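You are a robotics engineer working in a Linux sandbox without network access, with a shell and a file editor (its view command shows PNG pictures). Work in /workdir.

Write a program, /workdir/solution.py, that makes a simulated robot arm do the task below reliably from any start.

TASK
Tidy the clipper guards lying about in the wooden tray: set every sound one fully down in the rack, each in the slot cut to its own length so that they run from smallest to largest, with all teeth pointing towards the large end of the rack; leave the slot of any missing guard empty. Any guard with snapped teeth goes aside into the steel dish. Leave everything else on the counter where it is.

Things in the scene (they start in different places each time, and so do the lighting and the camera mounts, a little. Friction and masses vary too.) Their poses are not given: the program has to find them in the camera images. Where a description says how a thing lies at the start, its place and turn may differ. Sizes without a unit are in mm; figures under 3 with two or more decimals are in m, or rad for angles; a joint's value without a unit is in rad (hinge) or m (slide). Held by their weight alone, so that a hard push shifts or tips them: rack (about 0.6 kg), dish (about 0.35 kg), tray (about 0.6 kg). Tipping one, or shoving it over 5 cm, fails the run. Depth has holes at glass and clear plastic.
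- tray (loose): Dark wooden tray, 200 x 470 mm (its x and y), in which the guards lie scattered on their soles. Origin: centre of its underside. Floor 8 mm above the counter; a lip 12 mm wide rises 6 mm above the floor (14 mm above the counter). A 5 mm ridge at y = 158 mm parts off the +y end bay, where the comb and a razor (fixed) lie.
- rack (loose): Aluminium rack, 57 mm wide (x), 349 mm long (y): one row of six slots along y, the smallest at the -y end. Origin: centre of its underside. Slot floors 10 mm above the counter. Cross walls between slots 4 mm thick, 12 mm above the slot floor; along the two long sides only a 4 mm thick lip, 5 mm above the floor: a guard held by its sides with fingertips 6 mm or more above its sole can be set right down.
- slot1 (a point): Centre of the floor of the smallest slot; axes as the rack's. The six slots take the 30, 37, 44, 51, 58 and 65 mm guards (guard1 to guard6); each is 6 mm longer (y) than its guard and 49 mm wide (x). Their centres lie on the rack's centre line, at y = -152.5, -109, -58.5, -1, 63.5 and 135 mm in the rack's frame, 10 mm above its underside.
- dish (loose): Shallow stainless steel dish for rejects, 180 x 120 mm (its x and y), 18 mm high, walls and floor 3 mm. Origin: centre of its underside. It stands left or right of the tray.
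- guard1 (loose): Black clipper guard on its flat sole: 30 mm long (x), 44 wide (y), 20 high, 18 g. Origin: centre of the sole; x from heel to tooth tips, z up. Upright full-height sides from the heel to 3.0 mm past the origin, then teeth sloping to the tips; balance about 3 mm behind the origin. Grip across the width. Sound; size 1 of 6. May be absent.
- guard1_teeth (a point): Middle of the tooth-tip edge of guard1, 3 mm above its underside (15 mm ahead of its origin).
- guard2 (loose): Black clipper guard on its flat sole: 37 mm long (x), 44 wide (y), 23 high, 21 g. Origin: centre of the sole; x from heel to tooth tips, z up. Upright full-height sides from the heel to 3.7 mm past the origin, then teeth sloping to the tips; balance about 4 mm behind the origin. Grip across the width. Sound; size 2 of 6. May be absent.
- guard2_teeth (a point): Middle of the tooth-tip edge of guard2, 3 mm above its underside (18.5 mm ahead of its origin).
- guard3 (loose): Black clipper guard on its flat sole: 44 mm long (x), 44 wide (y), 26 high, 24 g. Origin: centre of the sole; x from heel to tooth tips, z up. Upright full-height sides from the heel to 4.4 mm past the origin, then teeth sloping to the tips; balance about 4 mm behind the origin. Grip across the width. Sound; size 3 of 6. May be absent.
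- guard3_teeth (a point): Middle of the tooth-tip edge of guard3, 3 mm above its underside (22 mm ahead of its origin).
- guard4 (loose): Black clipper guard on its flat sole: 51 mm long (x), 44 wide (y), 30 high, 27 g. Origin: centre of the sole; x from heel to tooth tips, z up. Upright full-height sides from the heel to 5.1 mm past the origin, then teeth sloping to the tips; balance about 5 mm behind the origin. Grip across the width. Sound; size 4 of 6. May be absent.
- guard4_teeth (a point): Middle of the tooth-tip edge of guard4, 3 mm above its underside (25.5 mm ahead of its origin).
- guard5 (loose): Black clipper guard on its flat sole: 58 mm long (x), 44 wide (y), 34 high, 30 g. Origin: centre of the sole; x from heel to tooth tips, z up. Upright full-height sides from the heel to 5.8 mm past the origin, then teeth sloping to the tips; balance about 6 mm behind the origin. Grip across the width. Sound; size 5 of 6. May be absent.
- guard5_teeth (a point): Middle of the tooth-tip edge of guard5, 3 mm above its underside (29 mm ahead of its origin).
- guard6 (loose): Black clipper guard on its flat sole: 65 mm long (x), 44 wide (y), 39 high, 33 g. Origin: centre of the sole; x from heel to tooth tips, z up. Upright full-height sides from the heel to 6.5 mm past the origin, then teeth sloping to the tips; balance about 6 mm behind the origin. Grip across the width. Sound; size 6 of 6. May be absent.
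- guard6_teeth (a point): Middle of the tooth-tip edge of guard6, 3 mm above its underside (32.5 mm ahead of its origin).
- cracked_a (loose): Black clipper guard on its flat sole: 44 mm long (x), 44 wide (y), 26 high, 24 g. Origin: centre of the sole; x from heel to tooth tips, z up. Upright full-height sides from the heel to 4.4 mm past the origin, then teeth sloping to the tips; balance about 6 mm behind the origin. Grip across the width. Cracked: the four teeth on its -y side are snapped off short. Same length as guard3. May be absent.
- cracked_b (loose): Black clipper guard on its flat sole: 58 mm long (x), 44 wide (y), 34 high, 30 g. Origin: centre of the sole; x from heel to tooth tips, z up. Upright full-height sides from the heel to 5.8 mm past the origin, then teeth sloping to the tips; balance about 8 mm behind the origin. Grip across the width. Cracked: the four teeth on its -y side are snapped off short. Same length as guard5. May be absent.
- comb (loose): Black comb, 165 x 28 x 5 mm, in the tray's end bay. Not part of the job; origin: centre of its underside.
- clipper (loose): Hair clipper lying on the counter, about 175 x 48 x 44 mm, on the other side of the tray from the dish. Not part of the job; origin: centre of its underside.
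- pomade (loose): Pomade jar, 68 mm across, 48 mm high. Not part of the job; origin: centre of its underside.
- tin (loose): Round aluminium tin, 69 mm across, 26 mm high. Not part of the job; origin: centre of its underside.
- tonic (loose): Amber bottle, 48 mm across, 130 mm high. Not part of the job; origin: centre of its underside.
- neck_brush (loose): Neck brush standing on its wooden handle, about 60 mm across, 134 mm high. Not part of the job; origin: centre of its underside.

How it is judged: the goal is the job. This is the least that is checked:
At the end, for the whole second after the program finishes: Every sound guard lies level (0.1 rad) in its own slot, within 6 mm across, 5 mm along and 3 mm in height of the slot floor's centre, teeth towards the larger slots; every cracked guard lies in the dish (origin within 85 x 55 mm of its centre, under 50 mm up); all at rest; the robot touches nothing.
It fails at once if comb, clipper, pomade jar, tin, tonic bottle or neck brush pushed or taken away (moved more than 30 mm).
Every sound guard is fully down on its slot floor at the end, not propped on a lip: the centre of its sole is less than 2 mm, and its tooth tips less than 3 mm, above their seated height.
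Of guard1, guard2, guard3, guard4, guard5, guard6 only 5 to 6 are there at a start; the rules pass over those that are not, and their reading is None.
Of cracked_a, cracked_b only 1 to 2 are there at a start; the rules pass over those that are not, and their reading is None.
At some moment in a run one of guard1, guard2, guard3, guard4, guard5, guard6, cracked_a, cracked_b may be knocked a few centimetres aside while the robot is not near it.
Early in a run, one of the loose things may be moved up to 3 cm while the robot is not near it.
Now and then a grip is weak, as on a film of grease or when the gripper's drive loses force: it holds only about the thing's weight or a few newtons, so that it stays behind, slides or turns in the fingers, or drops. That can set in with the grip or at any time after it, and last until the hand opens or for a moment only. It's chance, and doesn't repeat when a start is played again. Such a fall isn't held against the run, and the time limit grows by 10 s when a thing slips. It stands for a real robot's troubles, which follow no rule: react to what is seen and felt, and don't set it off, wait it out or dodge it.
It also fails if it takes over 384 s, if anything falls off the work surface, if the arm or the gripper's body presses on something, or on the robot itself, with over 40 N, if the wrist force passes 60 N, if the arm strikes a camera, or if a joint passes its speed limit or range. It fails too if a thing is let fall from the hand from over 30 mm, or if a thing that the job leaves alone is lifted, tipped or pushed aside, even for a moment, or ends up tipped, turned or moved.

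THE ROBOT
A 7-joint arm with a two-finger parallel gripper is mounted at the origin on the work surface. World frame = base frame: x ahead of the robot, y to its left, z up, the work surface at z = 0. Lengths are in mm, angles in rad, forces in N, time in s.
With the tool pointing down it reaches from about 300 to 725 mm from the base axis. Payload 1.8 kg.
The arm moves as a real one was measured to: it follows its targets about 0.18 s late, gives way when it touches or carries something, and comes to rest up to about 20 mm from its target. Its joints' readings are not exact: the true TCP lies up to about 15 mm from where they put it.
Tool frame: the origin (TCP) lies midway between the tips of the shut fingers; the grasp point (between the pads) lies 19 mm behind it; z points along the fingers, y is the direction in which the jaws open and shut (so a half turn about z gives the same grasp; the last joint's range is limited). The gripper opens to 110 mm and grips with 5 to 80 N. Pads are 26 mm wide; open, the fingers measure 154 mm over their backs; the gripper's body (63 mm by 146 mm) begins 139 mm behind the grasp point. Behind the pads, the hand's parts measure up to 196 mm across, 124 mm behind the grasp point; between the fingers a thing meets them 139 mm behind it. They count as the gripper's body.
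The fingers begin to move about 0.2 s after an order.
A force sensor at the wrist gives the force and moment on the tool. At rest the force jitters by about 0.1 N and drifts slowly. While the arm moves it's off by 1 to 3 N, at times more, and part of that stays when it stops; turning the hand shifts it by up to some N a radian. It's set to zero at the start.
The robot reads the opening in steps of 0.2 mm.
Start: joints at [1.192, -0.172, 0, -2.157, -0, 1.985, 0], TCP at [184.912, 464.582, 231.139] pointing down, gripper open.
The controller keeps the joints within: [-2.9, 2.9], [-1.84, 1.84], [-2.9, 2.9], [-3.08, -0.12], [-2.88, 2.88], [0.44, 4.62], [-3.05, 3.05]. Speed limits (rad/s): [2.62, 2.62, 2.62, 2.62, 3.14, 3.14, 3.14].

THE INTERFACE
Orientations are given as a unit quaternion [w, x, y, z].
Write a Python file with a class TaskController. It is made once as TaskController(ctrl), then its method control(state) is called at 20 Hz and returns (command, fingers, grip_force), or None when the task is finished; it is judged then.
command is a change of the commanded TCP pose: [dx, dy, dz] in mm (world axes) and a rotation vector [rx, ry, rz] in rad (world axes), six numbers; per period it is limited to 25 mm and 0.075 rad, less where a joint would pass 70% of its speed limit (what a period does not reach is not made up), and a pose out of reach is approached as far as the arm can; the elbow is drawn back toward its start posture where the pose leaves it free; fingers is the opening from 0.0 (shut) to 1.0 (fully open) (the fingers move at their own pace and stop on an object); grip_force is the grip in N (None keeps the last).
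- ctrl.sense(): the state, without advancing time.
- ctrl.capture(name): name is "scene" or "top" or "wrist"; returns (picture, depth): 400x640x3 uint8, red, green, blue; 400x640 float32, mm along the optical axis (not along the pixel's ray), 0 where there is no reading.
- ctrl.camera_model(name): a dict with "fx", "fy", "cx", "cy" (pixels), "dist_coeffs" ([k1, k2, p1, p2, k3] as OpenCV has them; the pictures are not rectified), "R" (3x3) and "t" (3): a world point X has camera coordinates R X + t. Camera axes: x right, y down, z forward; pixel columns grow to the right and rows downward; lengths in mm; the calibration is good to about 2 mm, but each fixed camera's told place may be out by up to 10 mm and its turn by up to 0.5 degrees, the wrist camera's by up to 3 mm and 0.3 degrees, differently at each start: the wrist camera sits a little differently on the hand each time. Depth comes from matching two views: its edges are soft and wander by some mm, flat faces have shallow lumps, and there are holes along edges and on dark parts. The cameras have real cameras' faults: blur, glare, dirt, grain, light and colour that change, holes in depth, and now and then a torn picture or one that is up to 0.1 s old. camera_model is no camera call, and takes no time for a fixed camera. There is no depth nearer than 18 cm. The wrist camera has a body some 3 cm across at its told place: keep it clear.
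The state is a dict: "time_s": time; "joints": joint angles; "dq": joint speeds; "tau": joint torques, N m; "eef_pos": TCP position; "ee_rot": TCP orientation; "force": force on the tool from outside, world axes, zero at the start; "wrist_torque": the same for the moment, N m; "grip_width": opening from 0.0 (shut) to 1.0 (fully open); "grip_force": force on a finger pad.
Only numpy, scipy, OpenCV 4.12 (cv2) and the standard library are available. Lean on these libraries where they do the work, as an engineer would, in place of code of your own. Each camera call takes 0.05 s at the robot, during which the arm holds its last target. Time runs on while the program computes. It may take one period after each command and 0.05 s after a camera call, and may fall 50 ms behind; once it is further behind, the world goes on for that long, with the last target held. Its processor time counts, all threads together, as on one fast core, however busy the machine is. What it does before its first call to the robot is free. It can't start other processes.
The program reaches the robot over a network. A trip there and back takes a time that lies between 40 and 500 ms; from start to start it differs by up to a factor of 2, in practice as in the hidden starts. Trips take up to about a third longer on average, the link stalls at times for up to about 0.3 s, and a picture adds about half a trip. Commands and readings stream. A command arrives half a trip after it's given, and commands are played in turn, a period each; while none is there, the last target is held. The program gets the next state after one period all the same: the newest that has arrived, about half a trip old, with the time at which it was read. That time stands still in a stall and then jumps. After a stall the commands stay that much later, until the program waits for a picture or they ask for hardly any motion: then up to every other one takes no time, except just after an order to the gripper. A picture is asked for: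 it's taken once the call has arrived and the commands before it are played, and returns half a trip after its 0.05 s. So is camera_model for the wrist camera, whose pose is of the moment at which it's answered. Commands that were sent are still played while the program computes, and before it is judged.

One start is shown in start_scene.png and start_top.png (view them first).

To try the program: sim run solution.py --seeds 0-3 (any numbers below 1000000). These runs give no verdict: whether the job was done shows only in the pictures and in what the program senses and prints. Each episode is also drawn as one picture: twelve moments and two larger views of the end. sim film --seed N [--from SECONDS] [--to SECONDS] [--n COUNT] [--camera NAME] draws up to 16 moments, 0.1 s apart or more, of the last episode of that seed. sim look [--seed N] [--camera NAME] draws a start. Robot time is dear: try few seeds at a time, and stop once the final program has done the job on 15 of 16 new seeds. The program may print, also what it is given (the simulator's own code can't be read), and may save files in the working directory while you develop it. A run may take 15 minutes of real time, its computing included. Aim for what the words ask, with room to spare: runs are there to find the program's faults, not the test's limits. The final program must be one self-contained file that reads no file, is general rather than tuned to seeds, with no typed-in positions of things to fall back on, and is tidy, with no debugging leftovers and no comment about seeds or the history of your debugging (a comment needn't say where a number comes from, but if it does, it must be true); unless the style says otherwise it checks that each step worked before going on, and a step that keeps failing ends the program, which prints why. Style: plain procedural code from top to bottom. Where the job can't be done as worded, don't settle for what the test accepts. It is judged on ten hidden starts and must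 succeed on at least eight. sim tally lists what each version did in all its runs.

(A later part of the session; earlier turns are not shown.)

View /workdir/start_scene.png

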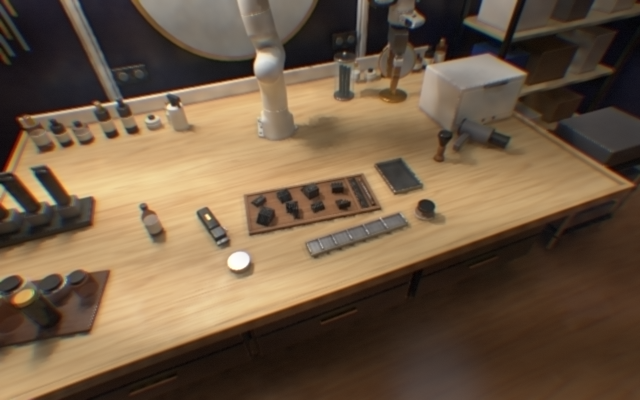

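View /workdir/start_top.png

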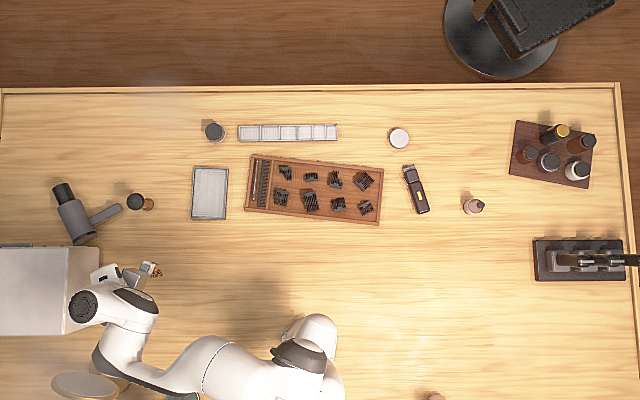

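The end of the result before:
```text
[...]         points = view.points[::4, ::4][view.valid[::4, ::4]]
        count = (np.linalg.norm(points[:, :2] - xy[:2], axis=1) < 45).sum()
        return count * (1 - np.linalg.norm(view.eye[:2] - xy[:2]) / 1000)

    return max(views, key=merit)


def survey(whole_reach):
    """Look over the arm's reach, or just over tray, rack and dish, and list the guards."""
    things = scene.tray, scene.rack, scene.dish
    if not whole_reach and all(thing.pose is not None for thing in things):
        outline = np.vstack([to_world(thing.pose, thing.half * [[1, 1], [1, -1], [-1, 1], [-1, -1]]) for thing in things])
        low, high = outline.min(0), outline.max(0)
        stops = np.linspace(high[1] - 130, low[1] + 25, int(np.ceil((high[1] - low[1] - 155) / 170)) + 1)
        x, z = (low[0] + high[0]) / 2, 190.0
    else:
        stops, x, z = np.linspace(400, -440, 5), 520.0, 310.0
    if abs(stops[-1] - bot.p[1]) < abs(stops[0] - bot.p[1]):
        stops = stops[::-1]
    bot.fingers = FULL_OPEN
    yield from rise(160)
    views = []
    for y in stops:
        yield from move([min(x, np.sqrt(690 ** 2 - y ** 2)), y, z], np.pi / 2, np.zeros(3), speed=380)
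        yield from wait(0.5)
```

```bash
cd /workdir; md5sum solution.py; rm -f d/r*.pkl; sim run solution.py --seeds 100-115 > d/final.txt 2>&1; grep -v "picking\|[0-9ab] is in place$\|printed" d/final.txt | sed 's/ (in place)/*/g; s/(forces.*limit)//' | cut -c1-150
```

```text
bf7bcaa073f53bf9529fa3029808bc08  solution.py
seed 100: ran (189.17 s, 7.97 s of it while the program computed)
  peaks : {'wrist_N': 3.19, 'joint_speed': 0.52}
      11.8 s  seen: guard5, guard4, guard3, cracked_b, guard1, guard2, guard6
     186.4 s  seen: guard1*, guard2*, guard3*, guard4*, guard5*, guard6*, cracked_b*
     186.4 s  done: every guard is in place
seed 101: ran (167.14 s, 8.27 s of it while the program computed)
  peaks : {'wrist_N': 2.93, 'joint_speed': 0.49}
      12.3 s  seen: cracked_a, guard5, guard6, guard2, guard4, guard1
     164.6 s  seen: guard1*, guard3*, guard4*, guard5*, guard6*, cracked_a*
     164.6 s  done: every guard is in place
seed 102: ran (186.82 s, 10.78 s of it while the program computed)
  peaks : {'wrist_N': 3.03, 'joint_speed': 0.54}
      10.9 s  seen: cracked_b, guard6, guard3, guard4, guard5, guard2, guard1, cracked_a
     184.2 s  seen: guard1*, guard2*, guard3*, guard4*, guard5*, guard6*, cracked_a*, cracked_b*
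     184.2 s  done: every guard is in place
seed 103: ran (178.81 s, 11.25 s of it while the program computed)
  peaks : {'wrist_N': 2.95, 'joint_speed': 0.55}
      11.1 s  seen: cracked_b, guard6, guard1, guard4, guard2, cracked_a, guard2
     175.9 s  seen: guard1*, guard2*, guard3*, guard4*, guard6*, cracked_a*, cracked_b*
     175.9 s  done: every guard is in place
seed 104: ran (175.97 s, 8.27 s of it while the program computed)
  peaks : {'wrist_N': 2.46, 'joint_speed': 0.53}
      11.6 s  seen: cracked_b, guard4, guard3, guard1, guard6, guard1
      90.6 s  guard3 slipped as it was lifted
     173.1 s  seen: guard1*, guard2*, guard3*, guard4*, guard6*, cracked_b*
     173.1 s  done: every guard is in place
seed 105: ran (194.52 s, 9.05 s of it while the program computed)
  peaks : {'wrist_N': 3.7, 'joint_speed': 0.54}
      11.9 s  seen: guard2, guard4, guard2, cracked_a, guard1, guard6, guard5
     191.7 s  seen: guard1*, guard2*, guard3*, guard4*, guard5*, guard6*, cracked_a*
     191.7 s  done: every guard is in place
seed 106: ran (148.21 s, 7.32 s of it while the program computed)
  peaks : {'wrist_N': 5.46, 'joint_speed': 0.54}
      11.3 s  seen: guard3, guard6, guard1, guard4, guard2, cracked_a
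     145.7 s  seen: guard1*, guard2*, guard3*, guard4*, guard6*, cracked_a*
     145.7 s  done: every guard is in place
seed 107: ran (194.67 s, 8.82 s of it while the program computed)
  peaks : {'wrist_N': 2.41, 'joint_speed': 0.52}
      12.3 s  seen: guard4, guard3, guard5, guard1, cracked_a, guard2, cracked_b
     191.8 s  seen: guard1*, guard2*, guard3*, guard4*, guard5*, cracked_b*, cracked_a*
     191.8 s  done: every guard is in place
seed 108: ran (188.9 s, 8.54 s of it while the program computed)
  peaks : {'wrist_N': 2.6, 'joint_speed': 0.49}
      11.6 s  seen: guard5, guard2, guard1, guard6, cracked_a, guard4, guard1
     186.5 s  seen: guard1*, guard2*, guard3*, guard4*, guard5*, guard6*, cracked_a*
     186.5 s  done: every guard is in place
seed 109: ran (198.72 s, 8.81 s of it while the program computed)
  peaks : {'wrist_N': 2.25, 'joint_speed': 0.49}
      12.6 s  seen: cracked_a, guard6, guard1, guard1, guard4, guard5, cracked_b
     195.8 s  seen: guard1*, guard2*, guard4*, guard5*, guard6*, cracked_b*, cracked_a*
     195.8 s  done: every guard is in place
seed 110: ran (168.13 s, 9.48 s of it while the program computed)
  peaks : {'wrist_N': 3.46, 'joint_speed': 0.53}
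      11.3 s  seen: cracked_b, cracked_a, guard4, guard2, guard3, guard1, guard6
     165.1 s  seen: guard1*, guard2*, guard3*, guard4*, guard6*, cracked_a*, cracked_b*
     165.1 s  done: every guard is in place
seed 111: ran (188.19 s, 8.85 s of it while the program computed)
  peaks : {'wrist_N': 2.68, 'joint_speed': 0.49}
      12.0 s  seen: guard2, cracked_a, guard1, guard5, cracked_b, guard6, guard4
     185.8 s  seen: guard1*, guard3*, guard4*, guard5*, guard6*, cracked_b*, cracked_a*
     185.8 s  done: every guard is in place
seed 112: ran (343.44 s, 20.23 s of it while the program computed)
  peaks : {'wrist_N': 5.14, 'joint_speed': 0.53}
      11.4 s  seen: guard5, guard1, guard1, guard6, guard4, guard3, cracked_a
     131.1 s  the fingers closed to 20 mm on guard1
     146.7 s  seen: guard2*, guard3*, guard4*, guard6*, cracked_a*, guard5, guard1
     159.7 s  the fingers closed to 20 mm on guard1
     175.5 s  seen: guard2*, guard3*, guard4*, guard6*, cracked_a*, guard5, guard1
     189.1 s  the fingers closed to 20 mm on guard1
     201.9 s  seen: guard2*, guard3*, guard4*, guard6*, cracked_a*, guard5, guard1
     215.5 s  the fingers closed to 20 mm on guard1
     231.1 s  seen: guard2*, guard3*, guard4*, guard6*, cracked_a*, guard5, guard1
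     239.7 s  the fingers closed to 36 mm on guard1
     253.9 s  seen: guard2*, guard3*, guard4*, guard6*, cracked_a*, guard5, guard1
     265.5 s  the fingers closed to 20 mm on guard1
     278.3 s  seen: guard2*, guard3*, guard4*, guard6*, cracked_a*, guard5, guard1
     341.2 s  seen: guard1*, guard2*, guard3*, guard4*, guard5*, guard6*, cracked_a*
     341.2 s  done: every guard is in place
seed 113: ran (172.67 s, 8.18 s of it while the program computed)
  peaks : {'wrist_N': 2.89, 'joint_speed': 0.51}
      10.9 s  seen: guard5, guard6, cracked_b, guard3, guard4, guard1, cracked_a
     170.0 s  seen: guard1*, guard3*, guard4*, guard5*, guard6*, cracked_a*, cracked_b*
     170.0 s  done: every guard is in place
seed 114: ran (200.57 s, 7.7 s of it while the program computed)
  peaks : {'wrist_N': 2.5, 'joint_speed': 0.54}
      11.8 s  seen: guard4, cracked_b, guard1, guard3, guard1, guard5, guard6, cracked_a
     197.9 s  seen: guard1*, guard2*, guard3*, guard4*, guard5*, guard6*, cracked_a*, cracked_b*
     197.9 s  done: every guard is in place
seed 115: ran (183.56 s, 9.79 s of it while the program computed)
  peaks : {'wrist_N': 2.36, 'joint_speed': 0.54}
      12.0 s  seen: guard5, guard3, cracked_a, cracked_b, guard6, guard4, guard1
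     180.3 s  seen: guard1*, guard3*, guard4*, guard5*, guard6*, cracked_b*, cracked_a*
     180.3 s  done: every guard is in place
seed 100 drawn, picture: /workdir/pics/film_45_100.png
seed 101 drawn, picture: /workdir/pics/film_45_101.png
seed 102 drawn, picture: /workdir/pics/film_45_102.png
seed 103 drawn, picture: /workdir/pics/film_45_103.png
seed 104 drawn, picture: /workdir/pics/film_45_104.png
seed 105 drawn, picture: /workdir/pics/film_45_105.png
seed 106 drawn, picture: /workdir/pics/film_45_106.png
seed 107 drawn, picture: /workdir/pics/film_45_107.png
seed 108 drawn, picture: /workdir/pics/film_45_108.png
seed 109 drawn, picture: /workdir/pics/film_45_109.png
seed 110 drawn, picture: /workdir/pics/film_45_110.png
seed 111 drawn, picture: /workdir/pics/film_45_111.png
seed 112 drawn, picture: /workdir/pics/film_45_112.png
seed 113 drawn, picture: /workdir/pics/film_45_113.png
seed 114 drawn, picture: /workdir/pics/film_45_114.png
seed 115 drawn, picture: /workdir/pics/film_45_115.png
16 run
```

```bash
cd /workdir && md5sum solution.py && cat d/final.txt | head -150 && python3 -c "
import cv2,numpy as np
for k,seeds in enumerate([range(100,104),range(104,108),range(108,112),range(112,116)]):
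    ims=[]
    for s in seeds:
        im=cv2.imread(f'pics/film_45_{s}.png')
        c=im[675:,600:].copy()
        cv2.putText(c,str(s),(10,60),0,1,(0,0,255),2)
        ims.append(cv2.resize(c,None,fx=1.4,fy=1.4,interpolation=cv2.INTER_CUBIC))
    cv2.imwrite(f'd/end{k}.png',np.vstack([np.hstack(ims[:2]),np.hstack(ims[2:])]))
"
```

View /workdir/d/end0.png

```text
bf7bcaa073f53bf9529fa3029808bc08  solution.py
seed 100: ran (189.17 s, 7.97 s of it while the program computed)
  peaks (forces smoothed over 0.04 s; joint_speed as a share of its limit): {'wrist_N': 3.19, 'joint_speed': 0.52}
  printed:
      11.8 s  seen: guard5, guard4, guard3, cracked_b, guard1, guard2, guard6
      17.6 s  picking up guard6
      36.2 s  guard6 is in place
      40.1 s  picking up guard2
      59.8 s  guard2 is in place
      62.5 s  picking up guard1
      79.7 s  guard1 is in place
      87.7 s  picking up cracked_b
     103.8 s  cracked_b is in place
     108.3 s  picking up guard3
     127.9 s  guard3 is in place
     131.6 s  picking up guard4
     152.3 s  guard4 is in place
     155.2 s  picking up guard5
     174.9 s  guard5 is in place
     186.4 s  seen: guard1 (in place), guard2 (in place), guard3 (in place), guard4 (in place), guard5 (in place), guard6 (in place), cracked_b (in place)
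     186.4 s  done: every guard is in place
seed 101: ran (167.14 s, 8.27 s of it while the program computed)
  peaks (forces smoothed over 0.04 s; joint_speed as a share of its limit): {'wrist_N': 2.93, 'joint_speed': 0.49}
  printed:
      12.3 s  seen: cracked_a, guard5, guard6, guard2, guard4, guard1
      18.7 s  picking up guard1
      37.0 s  guard1 is in place
      39.7 s  picking up guard4
      59.7 s  guard4 is in place
      65.0 s  picking up guard3
      83.0 s  guard3 is in place
      86.1 s  picking up guard6
     104.8 s  guard6 is in place
     109.1 s  picking up guard5
     130.0 s  guard5 is in place
     134.4 s  picking up cracked_a
     150.3 s  cracked_a is in place
     164.6 s  seen: guard1 (in place), guard3 (in place), guard4 (in place), guard5 (in place), guard6 (in place), cracked_a (in place)
     164.6 s  done: every guard is in place
seed 102: ran (186.82 s, 10.78 s of it while the program computed)
  peaks (forces smoothed over 0.04 s; joint_speed as a share of its limit): {'wrist_N': 3.03, 'joint_speed': 0.54}
  printed:
      10.9 s  seen: cracked_b, guard6, guard3, guard4, guard5, guard2, guard1, cracked_a
      17.7 s  picking up cracked_a
      32.3 s  cracked_a is in place
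      37.7 s  picking up guard5
      55.6 s  guard5 is in place
      58.1 s  picking up guard1
      72.8 s  guard1 is in place
      75.5 s  picking up guard2
      93.5 s  guard2 is in place
      96.9 s  picking up guard6
     114.0 s  guard6 is in place
     117.0 s  picking up cracked_b
     132.0 s  cracked_b is in place
     135.8 s  picking up guard4
     156.4 s  guard4 is in place
     159.4 s  picking up guard3
     175.3 s  guard3 is in place
     184.2 s  seen: guard1 (in place), guard2 (in place), guard3 (in place), guard4 (in place), guard5 (in place), guard6 (in place), cracked_a (in place), cracked_b (in place)
     184.2 s  done: every guard is in place
seed 103: ran (178.81 s, 11.25 s of it while the program computed)
  peaks (forces smoothed over 0.04 s; joint_speed as a share of its limit): {'wrist_N': 2.95, 'joint_speed': 0.55}
  printed:
      11.1 s  seen: cracked_b, guard6, guard1, guard4, guard2, cracked_a, guard2
      17.7 s  picking up guard2
      37.1 s  guard2 is in place
      39.5 s  picking up guard3
      57.2 s  guard3 is in place
      60.7 s  picking up guard4
      77.5 s  guard4 is in place
      80.2 s  picking up cracked_a
      96.7 s  cracked_a is in place
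     102.6 s  picking up guard6
     121.2 s  guard6 is in place
     124.5 s  picking up cracked_b
     141.7 s  cracked_b is in place
     146.2 s  picking up guard1
     165.0 s  guard1 is in place
     175.9 s  seen: guard1 (in place), guard2 (in place), guard3 (in place), guard4 (in place), guard6 (in place), cracked_a (in place), cracked_b (in place)
     175.9 s  done: every guard is in place
seed 104: ran (175.97 s, 8.27 s of it while the program computed)
  peaks (forces smoothed over 0.04 s; joint_speed as a share of its limit): {'wrist_N': 2.46, 'joint_speed': 0.53}
  printed:
      11.6 s  seen: cracked_b, guard4, guard3, guard1, guard6, guard1
      17.1 s  picking up guard6
      37.2 s  guard6 is in place
      42.3 s  picking up guard1
      61.5 s  guard1 is in place
      64.7 s  picking up cracked_b
      80.7 s  cracked_b is in place
      83.8 s  picking up guard3
      90.6 s  guard3 slipped as it was lifted
      93.0 s  picking up guard3
     110.2 s  guard3 is in place
     112.8 s  picking up guard2
     133.8 s  guard2 is in place
     136.9 s  picking up guard4
     159.2 s  guard4 is in place
     173.1 s  seen: guard1 (in place), guard2 (in place), guard3 (in place), guard4 (in place), guard6 (in place), cracked_b (in place)
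     173.1 s  done: every guard is in place
seed 105: ran (194.52 s, 9.05 s of it while the program computed)
  peaks (forces smoothed over 0.04 s; joint_speed as a share of its limit): {'wrist_N': 3.7, 'joint_speed': 0.54}
  printed:
      11.9 s  seen: guard2, guard4, guard2, cracked_a, guard1, guard6, guard5
      18.2 s  picking up guard5
      38.6 s  guard5 is in place
      42.0 s  picking up guard6
      61.5 s  guard6 is in place
      65.2 s  picking up guard1
      83.9 s  guard1 is in place
      86.9 s  picking up cracked_a
     105.7 s  cracked_a is in place
     109.6 s  picking up guard3
     131.8 s  guard3 is in place
     136.8 s  picking up guard4
     154.9 s  guard4 is in place
     158.4 s  picking up guard2
     177.3 s  guard2 is in place
     191.7 s  seen: guard1 (in place), guard2 (in place), guard3 (in place), guard4 (in place), guard5 (in place), guard6 (in place), cracked_a (in place)
     191.7 s  done: every guard is in place
seed 106: ran (148.21 s, 7.32 s of it while the program computed)
  peaks (forces smoothed over 0.04 s; joint_speed as a share of its limit): {'wrist_N': 5.46, 'joint_speed': 0.54}
  printed:
      11.3 s  seen: guard3, guard6, guard1, guard4, guard2, cracked_a
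      16.1 s  picking up cracked_a
      31.3 s  cracked_a is in place
      34.8 s  picking up guard4
      52.7 s  guard4 is in place
      55.2 s  picking up guard2
      70.9 s  guard2 is in place
      73.4 s  picking up guard1
      91.8 s  guard1 is in place
      94.7 s  picking up guard6
     112.5 s  guard6 is in place
     116.3 s  picking up guard3
     134.9 s  guard3 is in place
     145.7 s  seen: guard1 (in place), guard2 (in place), guard3 (in place), guard4 (in place), guard6 (in place), cracked_a (in place)
     145.7 s  done: every guard is in place
seed 107: ran (194.67 s, 8.82 s of it while the program computed)
  peaks (forces smoothed over 0.04 s; joint_speed as a share of its limit): {'wrist_N': 2.41, 'joint_speed': 0.52}
  printed:
      12.3 s  seen: guard4, guard3, guard5, guard1, cracked_a, guard2, cracked_b
      18.0 s  picking up cracked_b
      34.6 s  cracked_b is in place
      38.4 s  picking up guard2
      58.4 s  guard2 is in place
      61.9 s  picking up cracked_a
      79.5 s  cracked_a is in place
      83.9 s  picking up guard1
     105.3 s  guard1 is in place
```

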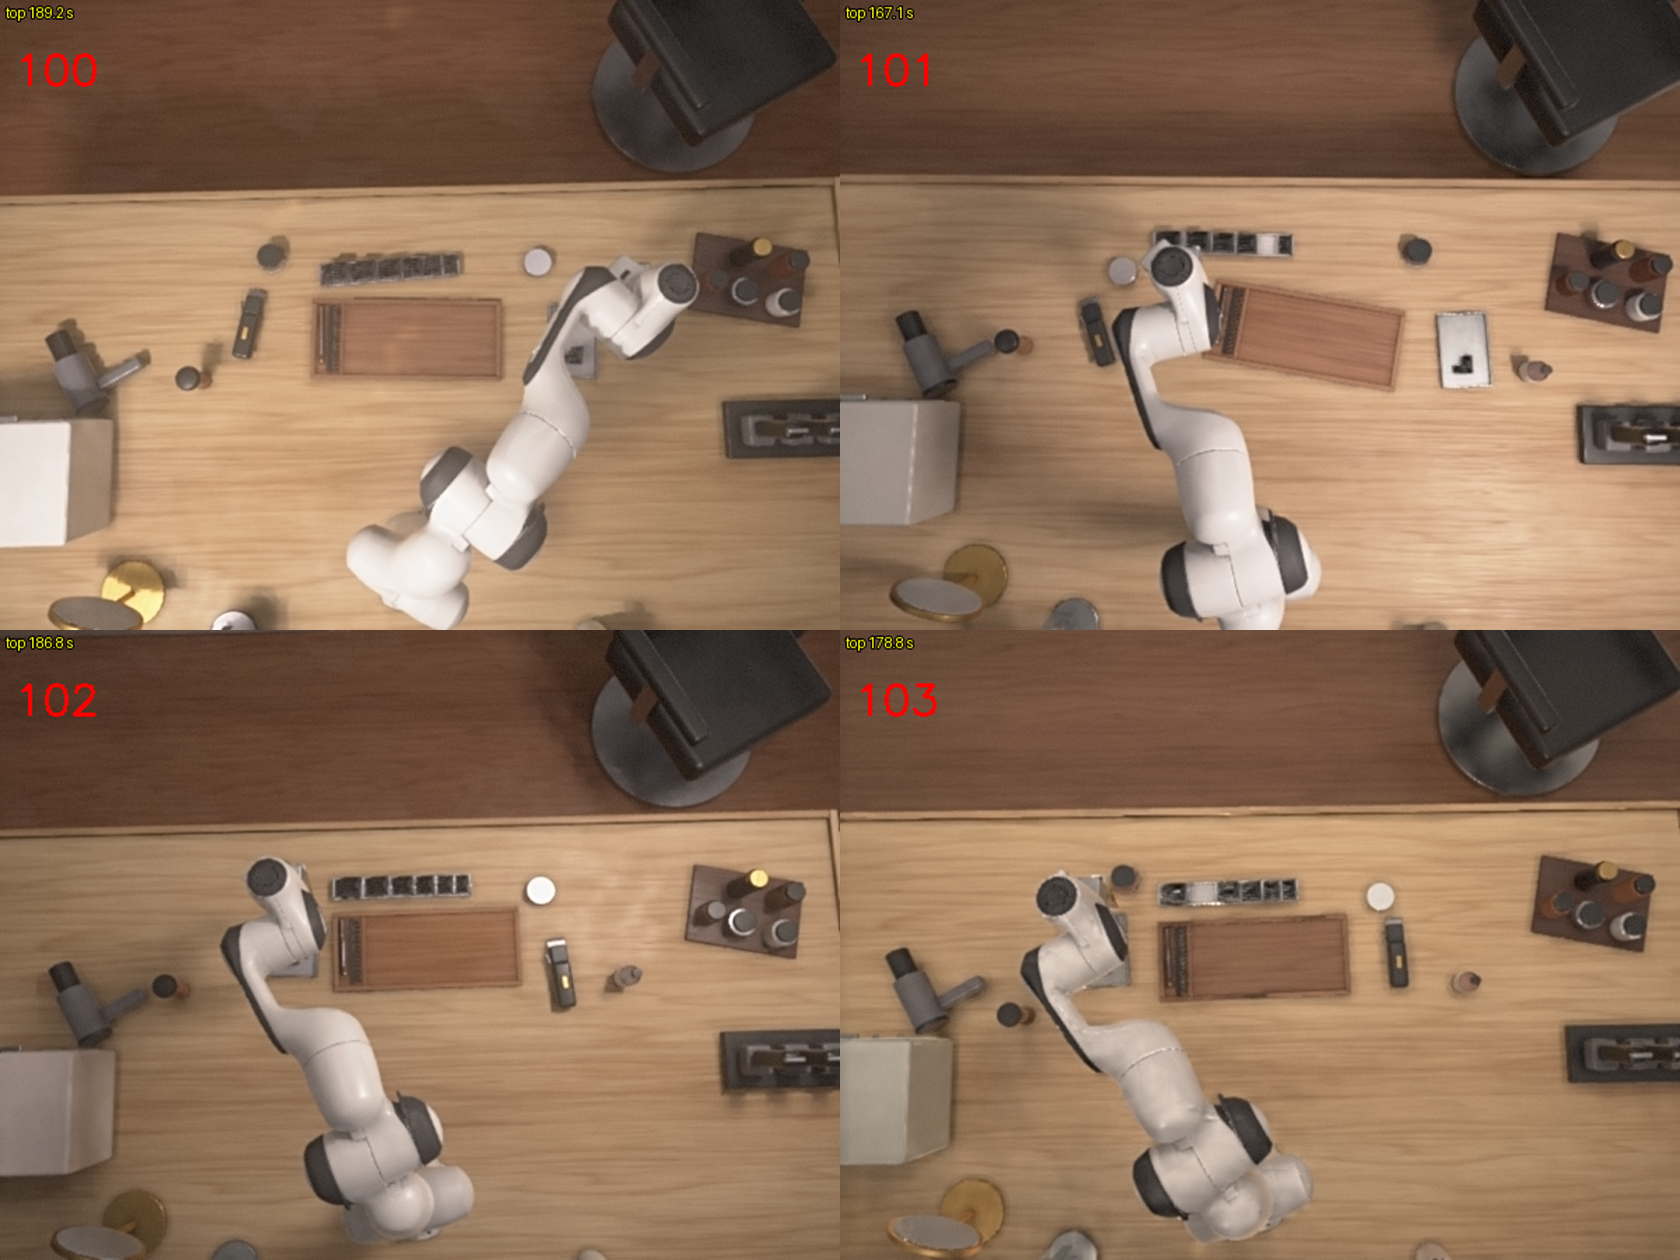

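View /workdir/d/end1.png

View /workdir/d/end2.png

View /workdir/d/end3.png

```bash
cd /workdir && sed -n 150,400p d/final.txt
```

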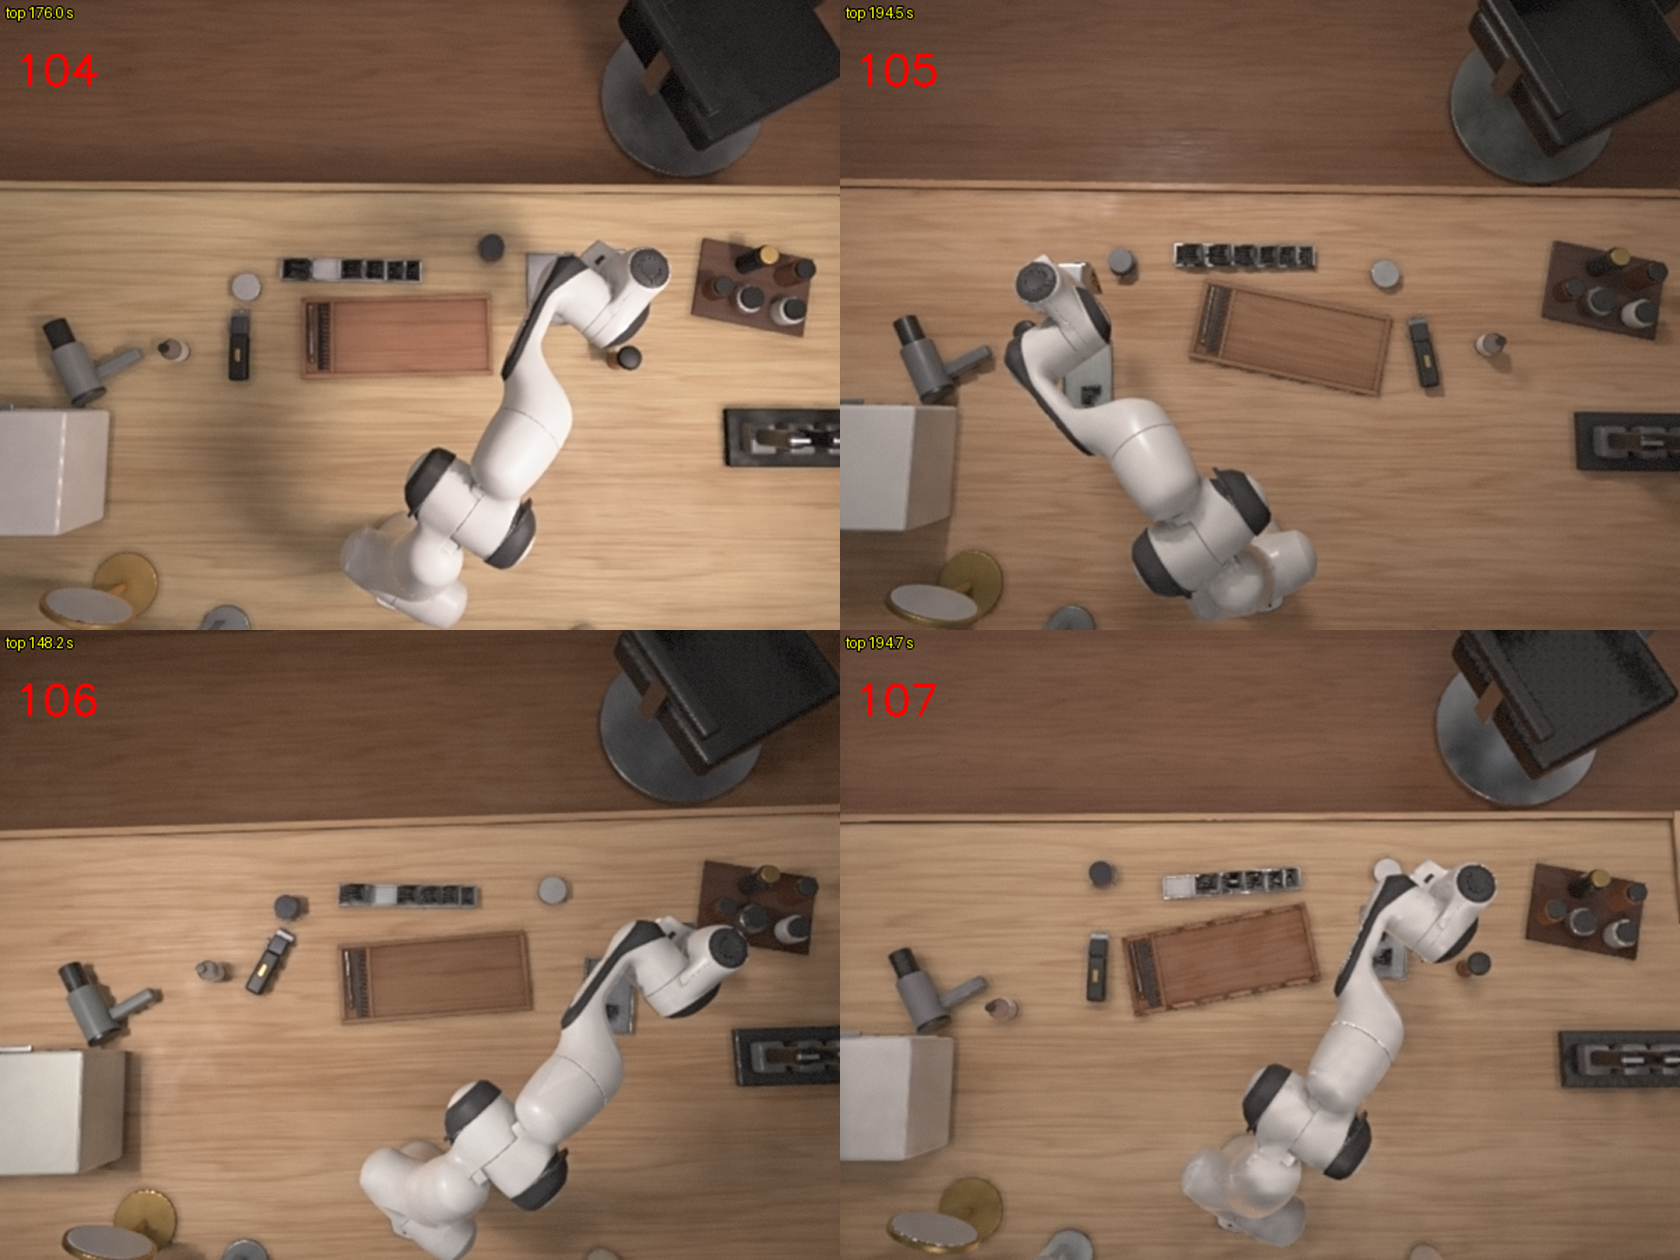

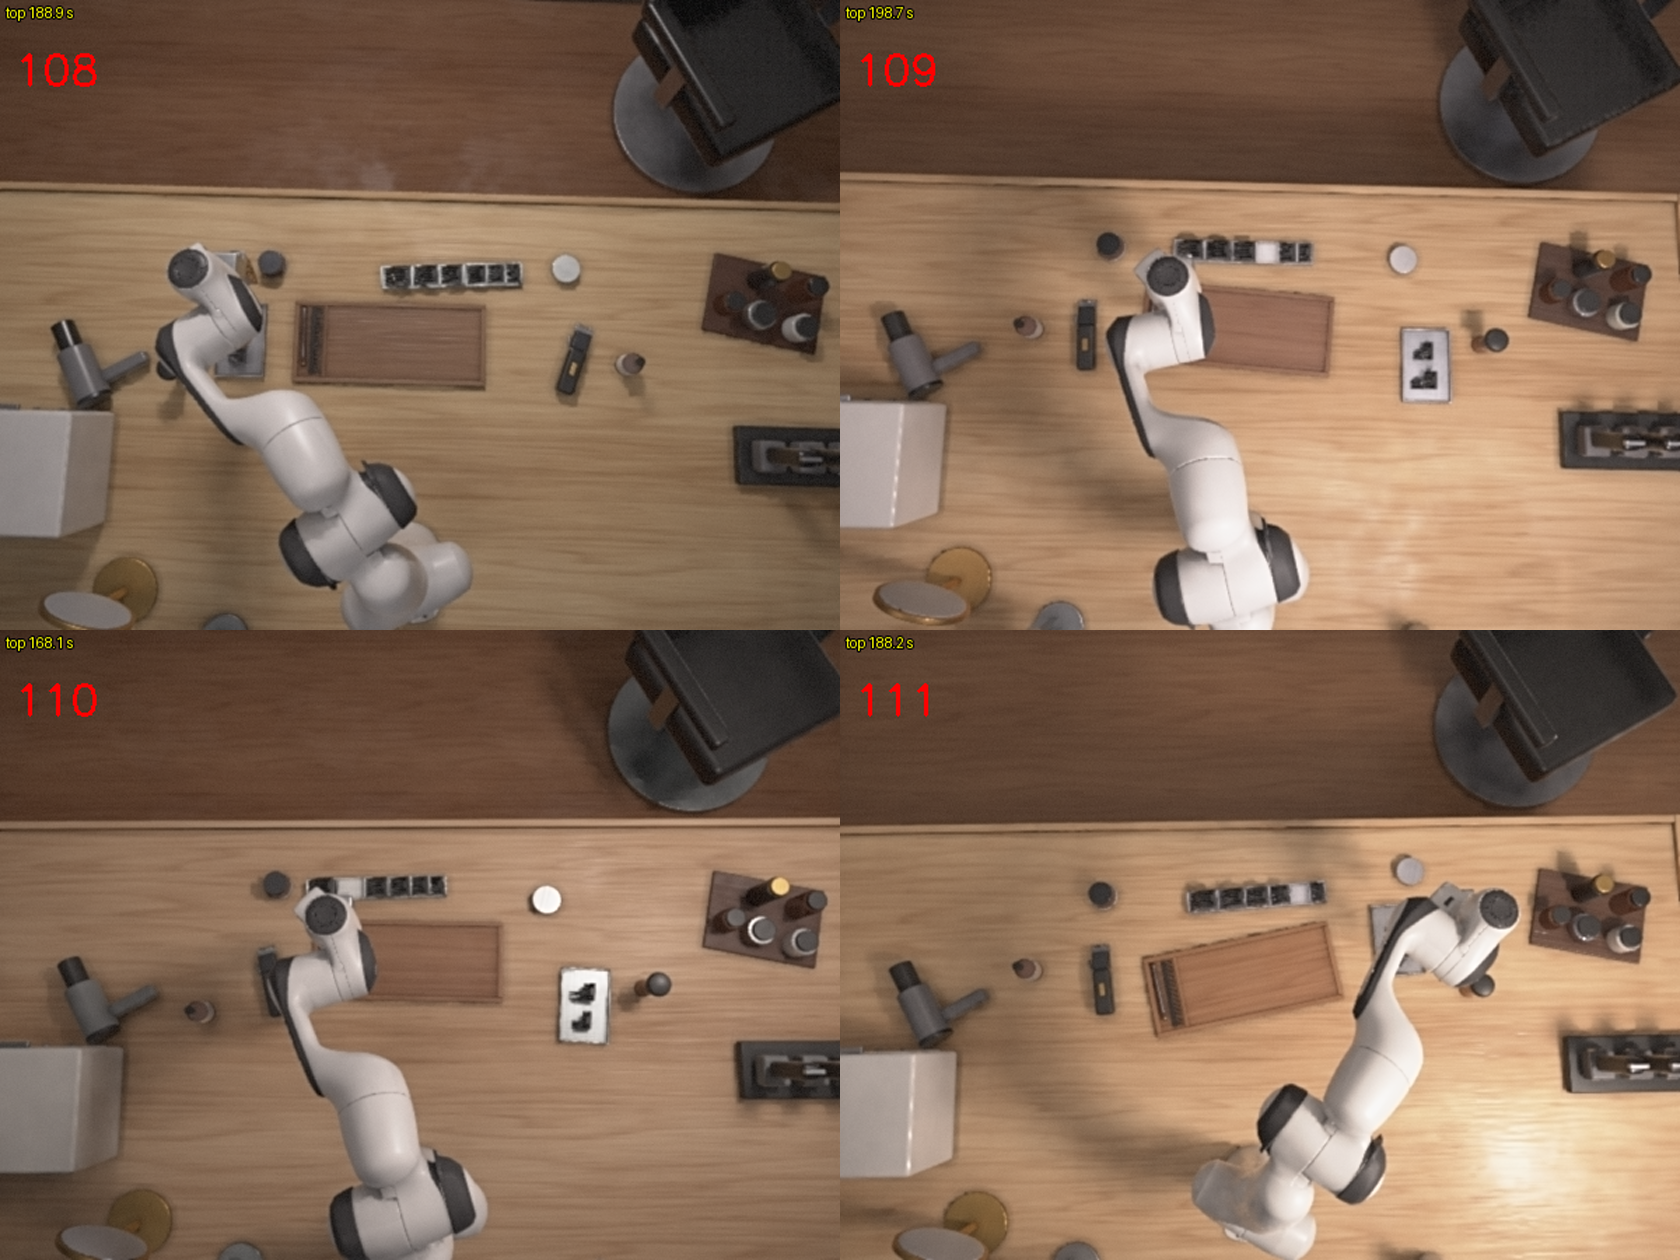

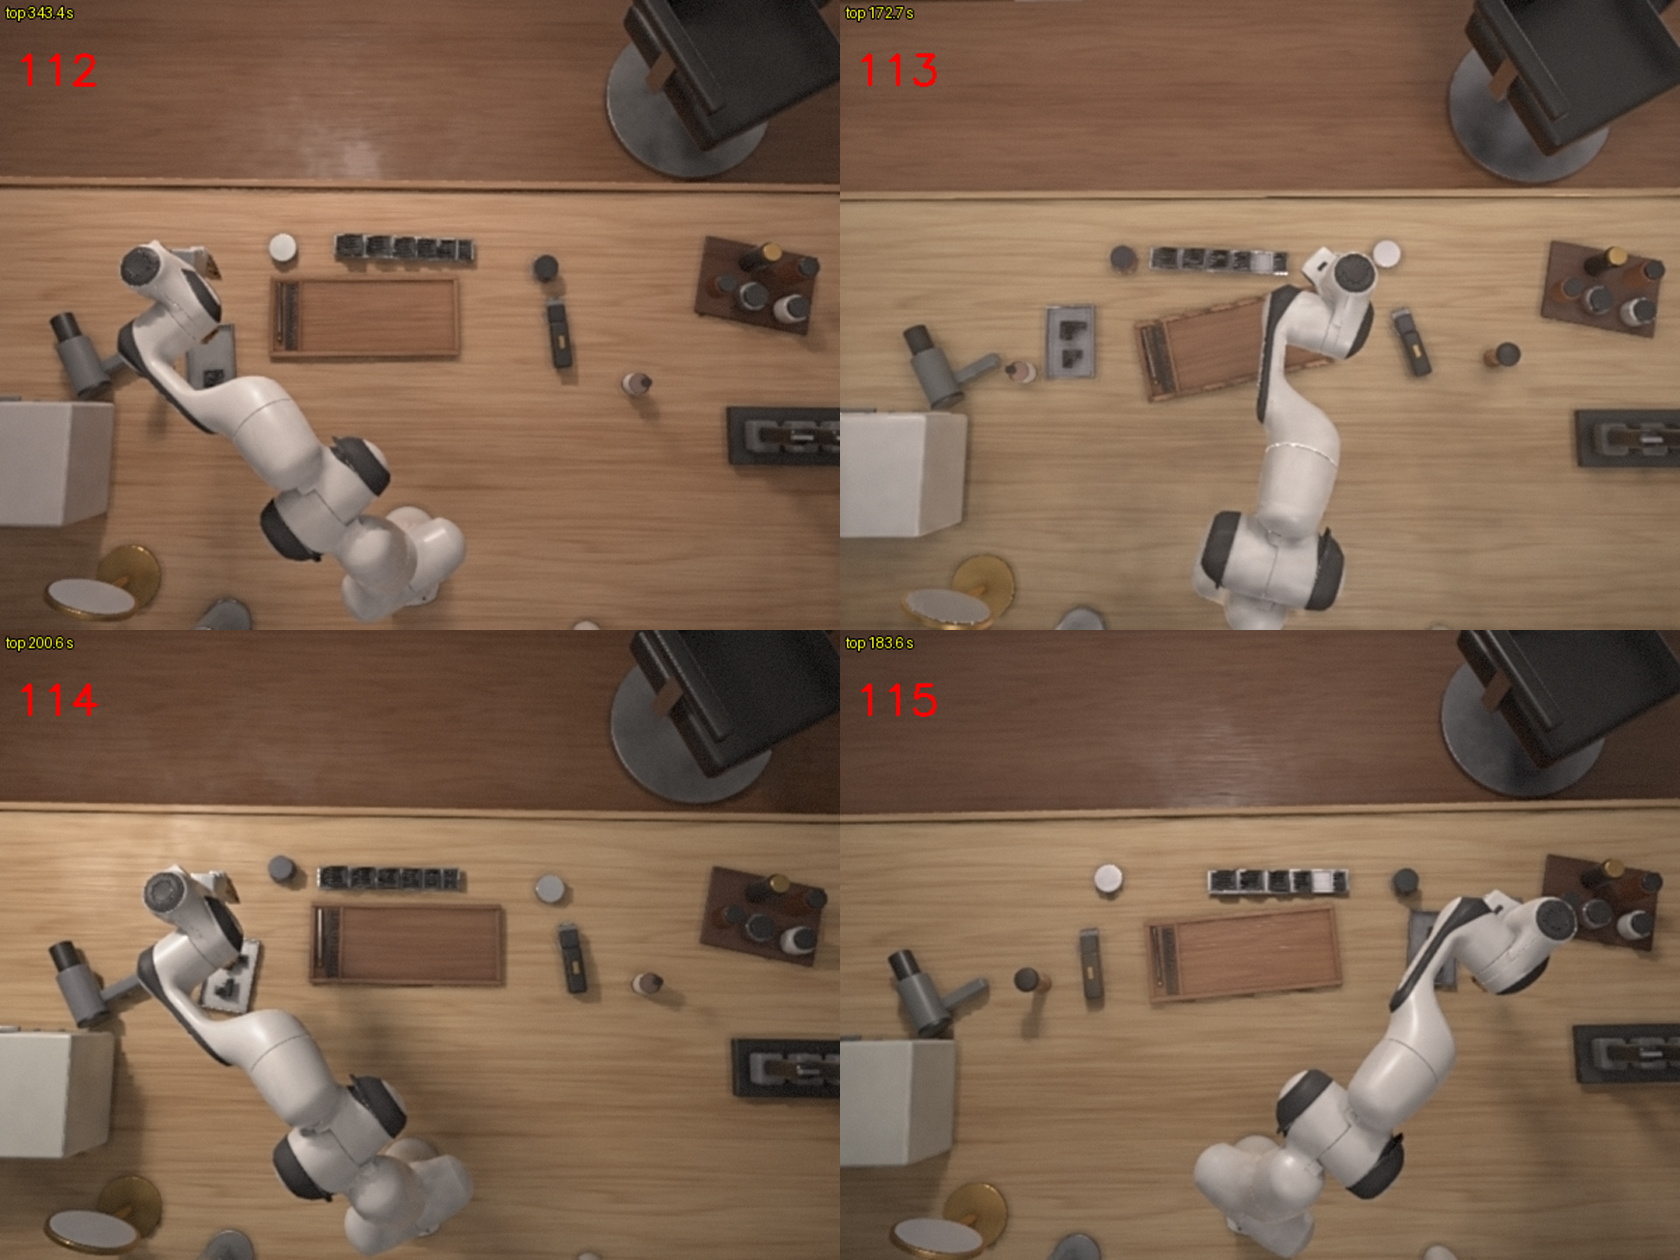

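```text
     105.3 s  guard1 is in place
     108.0 s  picking up guard5
     127.8 s  guard5 is in place
     133.6 s  picking up guard3
     155.9 s  guard3 is in place
     159.7 s  picking up guard4
     177.5 s  guard4 is in place
     191.8 s  seen: guard1 (in place), guard2 (in place), guard3 (in place), guard4 (in place), guard5 (in place), cracked_b (in place), cracked_a (in place)
     191.8 s  done: every guard is in place
seed 108: ran (188.9 s, 8.54 s of it while the program computed)
  peaks (forces smoothed over 0.04 s; joint_speed as a share of its limit): {'wrist_N': 2.6, 'joint_speed': 0.49}
  printed:
      11.6 s  seen: guard5, guard2, guard1, guard6, cracked_a, guard4, guard1
      18.5 s  picking up guard1
      38.7 s  guard1 is in place
      42.0 s  picking up guard4
      59.3 s  guard4 is in place
      62.4 s  picking up cracked_a
      78.5 s  cracked_a is in place
      83.1 s  picking up guard6
     103.2 s  guard6 is in place
     107.1 s  picking up guard5
     125.1 s  guard5 is in place
     128.4 s  picking up guard3
     151.5 s  guard3 is in place
     155.0 s  picking up guard2
     172.3 s  guard2 is in place
     186.5 s  seen: guard1 (in place), guard2 (in place), guard3 (in place), guard4 (in place), guard5 (in place), guard6 (in place), cracked_a (in place)
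     186.5 s  done: every guard is in place
seed 109: ran (198.72 s, 8.81 s of it while the program computed)
  peaks (forces smoothed over 0.04 s; joint_speed as a share of its limit): {'wrist_N': 2.25, 'joint_speed': 0.49}
  printed:
      12.6 s  seen: cracked_a, guard6, guard1, guard1, guard4, guard5, cracked_b
      19.5 s  picking up cracked_b
      38.6 s  cracked_b is in place
      43.2 s  picking up guard5
      65.8 s  guard5 is in place
      69.2 s  picking up guard4
      88.2 s  guard4 is in place
      92.1 s  picking up guard2
     112.5 s  guard2 is in place
     116.1 s  picking up guard1
     135.8 s  guard1 is in place
     139.0 s  picking up guard6
     161.4 s  guard6 is in place
     164.6 s  picking up cracked_a
     181.3 s  cracked_a is in place
     195.8 s  seen: guard1 (in place), guard2 (in place), guard4 (in place), guard5 (in place), guard6 (in place), cracked_b (in place), cracked_a (in place)
     195.8 s  done: every guard is in place
seed 110: ran (168.13 s, 9.48 s of it while the program computed)
  peaks (forces smoothed over 0.04 s; joint_speed as a share of its limit): {'wrist_N': 3.46, 'joint_speed': 0.53}
  printed:
      11.3 s  seen: cracked_b, cracked_a, guard4, guard2, guard3, guard1, guard6
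      17.9 s  picking up guard6
      35.6 s  guard6 is in place
      39.0 s  picking up guard3
      57.2 s  guard3 is in place
      59.9 s  picking up guard1
      75.8 s  guard1 is in place
      78.8 s  picking up guard4
      96.9 s  guard4 is in place
     100.5 s  picking up guard2
     116.6 s  guard2 is in place
     119.6 s  picking up cracked_a
     136.5 s  cracked_a is in place
     140.0 s  picking up cracked_b
     154.7 s  cracked_b is in place
     165.1 s  seen: guard1 (in place), guard2 (in place), guard3 (in place), guard4 (in place), guard6 (in place), cracked_a (in place), cracked_b (in place)
     165.1 s  done: every guard is in place
seed 111: ran (188.19 s, 8.85 s of it while the program computed)
  peaks (forces smoothed over 0.04 s; joint_speed as a share of its limit): {'wrist_N': 2.68, 'joint_speed': 0.49}
  printed:
      12.0 s  seen: guard2, cracked_a, guard1, guard5, cracked_b, guard6, guard4
      17.8 s  picking up guard4
      37.5 s  guard4 is in place
      40.4 s  picking up guard6
      58.7 s  guard6 is in place
      61.9 s  picking up cracked_b
      78.7 s  cracked_b is in place
      83.1 s  picking up guard5
     106.3 s  guard5 is in place
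     111.0 s  picking up guard1
     130.8 s  guard1 is in place
     134.7 s  picking up cracked_a
     150.7 s  cracked_a is in place
     155.1 s  picking up guard3
     174.0 s  guard3 is in place
     185.8 s  seen: guard1 (in place), guard3 (in place), guard4 (in place), guard5 (in place), guard6 (in place), cracked_b (in place), cracked_a (in place)
     185.8 s  done: every guard is in place
seed 112: ran (343.44 s, 20.23 s of it while the program computed)
  peaks (forces smoothed over 0.04 s; joint_speed as a share of its limit): {'wrist_N': 5.14, 'joint_speed': 0.53}
  printed:
      11.4 s  seen: guard5, guard1, guard1, guard6, guard4, guard3, cracked_a
      17.9 s  picking up guard4
      36.0 s  guard4 is in place
      39.3 s  picking up guard6
      56.2 s  guard6 is in place
      59.4 s  picking up guard3
      76.5 s  guard3 is in place
      79.5 s  picking up cracked_a
      96.0 s  cracked_a is in place
     100.1 s  picking up guard2
     118.4 s  guard2 is in place
     125.4 s  picking up guard1
     131.1 s  the fingers closed to 20 mm on guard1
     146.7 s  seen: guard2 (in place), guard3 (in place), guard4 (in place), guard6 (in place), cracked_a (in place), guard5, guard1
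     154.6 s  picking up guard1
     159.7 s  the fingers closed to 20 mm on guard1
     175.5 s  seen: guard2 (in place), guard3 (in place), guard4 (in place), guard6 (in place), cracked_a (in place), guard5, guard1
     182.8 s  picking up guard1
     189.1 s  the fingers closed to 20 mm on guard1
     201.9 s  seen: guard2 (in place), guard3 (in place), guard4 (in place), guard6 (in place), cracked_a (in place), guard5, guard1
     210.6 s  picking up guard1
     215.5 s  the fingers closed to 20 mm on guard1
     231.1 s  seen: guard2 (in place), guard3 (in place), guard4 (in place), guard6 (in place), cracked_a (in place), guard5, guard1
     235.7 s  picking up guard1
     239.7 s  the fingers closed to 36 mm on guard1
     253.9 s  seen: guard2 (in place), guard3 (in place), guard4 (in place), guard6 (in place), cracked_a (in place), guard5, guard1
     261.1 s  picking up guard1
     265.5 s  the fingers closed to 20 mm on guard1
     278.3 s  seen: guard2 (in place), guard3 (in place), guard4 (in place), guard6 (in place), cracked_a (in place), guard5, guard1
     284.1 s  picking up guard1
     303.2 s  guard1 is in place
     306.9 s  picking up guard5
     329.8 s  guard5 is in place
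     341.2 s  seen: guard1 (in place), guard2 (in place), guard3 (in place), guard4 (in place), guard5 (in place), guard6 (in place), cracked_a (in place)
     341.2 s  done: every guard is in place
seed 113: ran (172.67 s, 8.18 s of it while the program computed)
  peaks (forces smoothed over 0.04 s; joint_speed as a share of its limit): {'wrist_N': 2.89, 'joint_speed': 0.51}
  printed:
      10.9 s  seen: guard5, guard6, cracked_b, guard3, guard4, guard1, cracked_a
      16.5 s  picking up cracked_a
      33.4 s  cracked_a is in place
      37.0 s  picking up guard1
      54.1 s  guard1 is in place
      56.9 s  picking up guard4
      74.5 s  guard4 is in place
      77.8 s  picking up guard3
      94.9 s  guard3 is in place
      98.0 s  picking up cracked_b
     113.8 s  cracked_b is in place
     117.5 s  picking up guard6
     136.6 s  guard6 is in place
     140.4 s  picking up guard5
     158.8 s  guard5 is in place
     170.0 s  seen: guard1 (in place), guard3 (in place), guard4 (in place), guard5 (in place), guard6 (in place), cracked_a (in place), cracked_b (in place)
     170.0 s  done: every guard is in place
seed 114: ran (200.57 s, 7.7 s of it while the program computed)
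  peaks (forces smoothed over 0.04 s; joint_speed as a share of its limit): {'wrist_N': 2.5, 'joint_speed': 0.54}
  printed:
      11.8 s  seen: guard4, cracked_b, guard1, guard3, guard1, guard5, guard6, cracked_a
      17.2 s  picking up cracked_a
      34.7 s  cracked_a is in place
      39.1 s  picking up guard5
      58.1 s  guard5 is in place
      60.5 s  picking up guard6
      77.7 s  guard6 is in place
      81.2 s  picking up guard2
      98.5 s  guard2 is in place
     101.7 s  picking up cracked_b
     117.5 s  cracked_b is in place
     121.4 s  picking up guard3
     140.9 s  guard3 is in place
     143.8 s  picking up guard4
     164.2 s  guard4 is in place
     167.3 s  picking up guard1
     186.1 s  guard1 is in place
     197.9 s  seen: guard1 (in place), guard2 (in place), guard3 (in place), guard4 (in place), guard5 (in place), guard6 (in place), cracked_a (in place), cracked_b (in place)
     197.9 s  done: every guard is in place
seed 115: ran (183.56 s, 9.79 s of it while the program computed)
  peaks (forces smoothed over 0.04 s; joint_speed as a share of its limit): {'wrist_N': 2.36, 'joint_speed': 0.54}
  printed:
      12.0 s  seen: guard5, guard3, cracked_a, cracked_b, guard6, guard4, guard1
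      17.6 s  picking up guard4
      35.6 s  guard4 is in place
      38.7 s  picking up guard1
      57.1 s  guard1 is in place
      60.8 s  picking up guard6
      78.3 s  guard6 is in place
      82.2 s  picking up cracked_b
     100.0 s  cracked_b is in place
     103.9 s  picking up guard3
     123.8 s  guard3 is in place
     126.8 s  picking up cracked_a
     143.0 s  cracked_a is in place
     147.4 s  picking up guard5
     168.4 s  guard5 is in place
     180.3 s  seen: guard1 (in place), guard3 (in place), guard4 (in place), guard5 (in place), guard6 (in place), cracked_b (in place), cracked_a (in place)
     180.3 s  done: every guard is in place
seed 100 drawn, picture: /workdir/pics/film_45_100.png
seed 101 drawn, picture: /workdir/pics/film_45_101.png
seed 102 drawn, picture: /workdir/pics/film_45_102.png
seed 103 drawn, picture: /workdir/pics/film_45_103.png
seed 104 drawn, picture: /workdir/pics/film_45_104.png
seed 105 drawn, picture: /workdir/pics/film_45_105.png
seed 106 drawn, picture: /workdir/pics/film_45_106.png
seed 107 drawn, picture: /workdir/pics/film_45_107.png
seed 108 drawn, picture: /workdir/pics/film_45_108.png
seed 109 drawn, picture: /workdir/pics/film_45_109.png
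seed 110 drawn, picture: /workdir/pics/film_45_110.png
seed 111 drawn, picture: /workdir/pics/film_45_111.png
seed 112 drawn, picture: /workdir/pics/film_45_112.png
seed 113 drawn, picture: /workdir/pics/film_45_113.png
seed 114 drawn, picture: /workdir/pics/film_45_114.png
seed 115 drawn, picture: /workdir/pics/film_45_115.png
16 run
```

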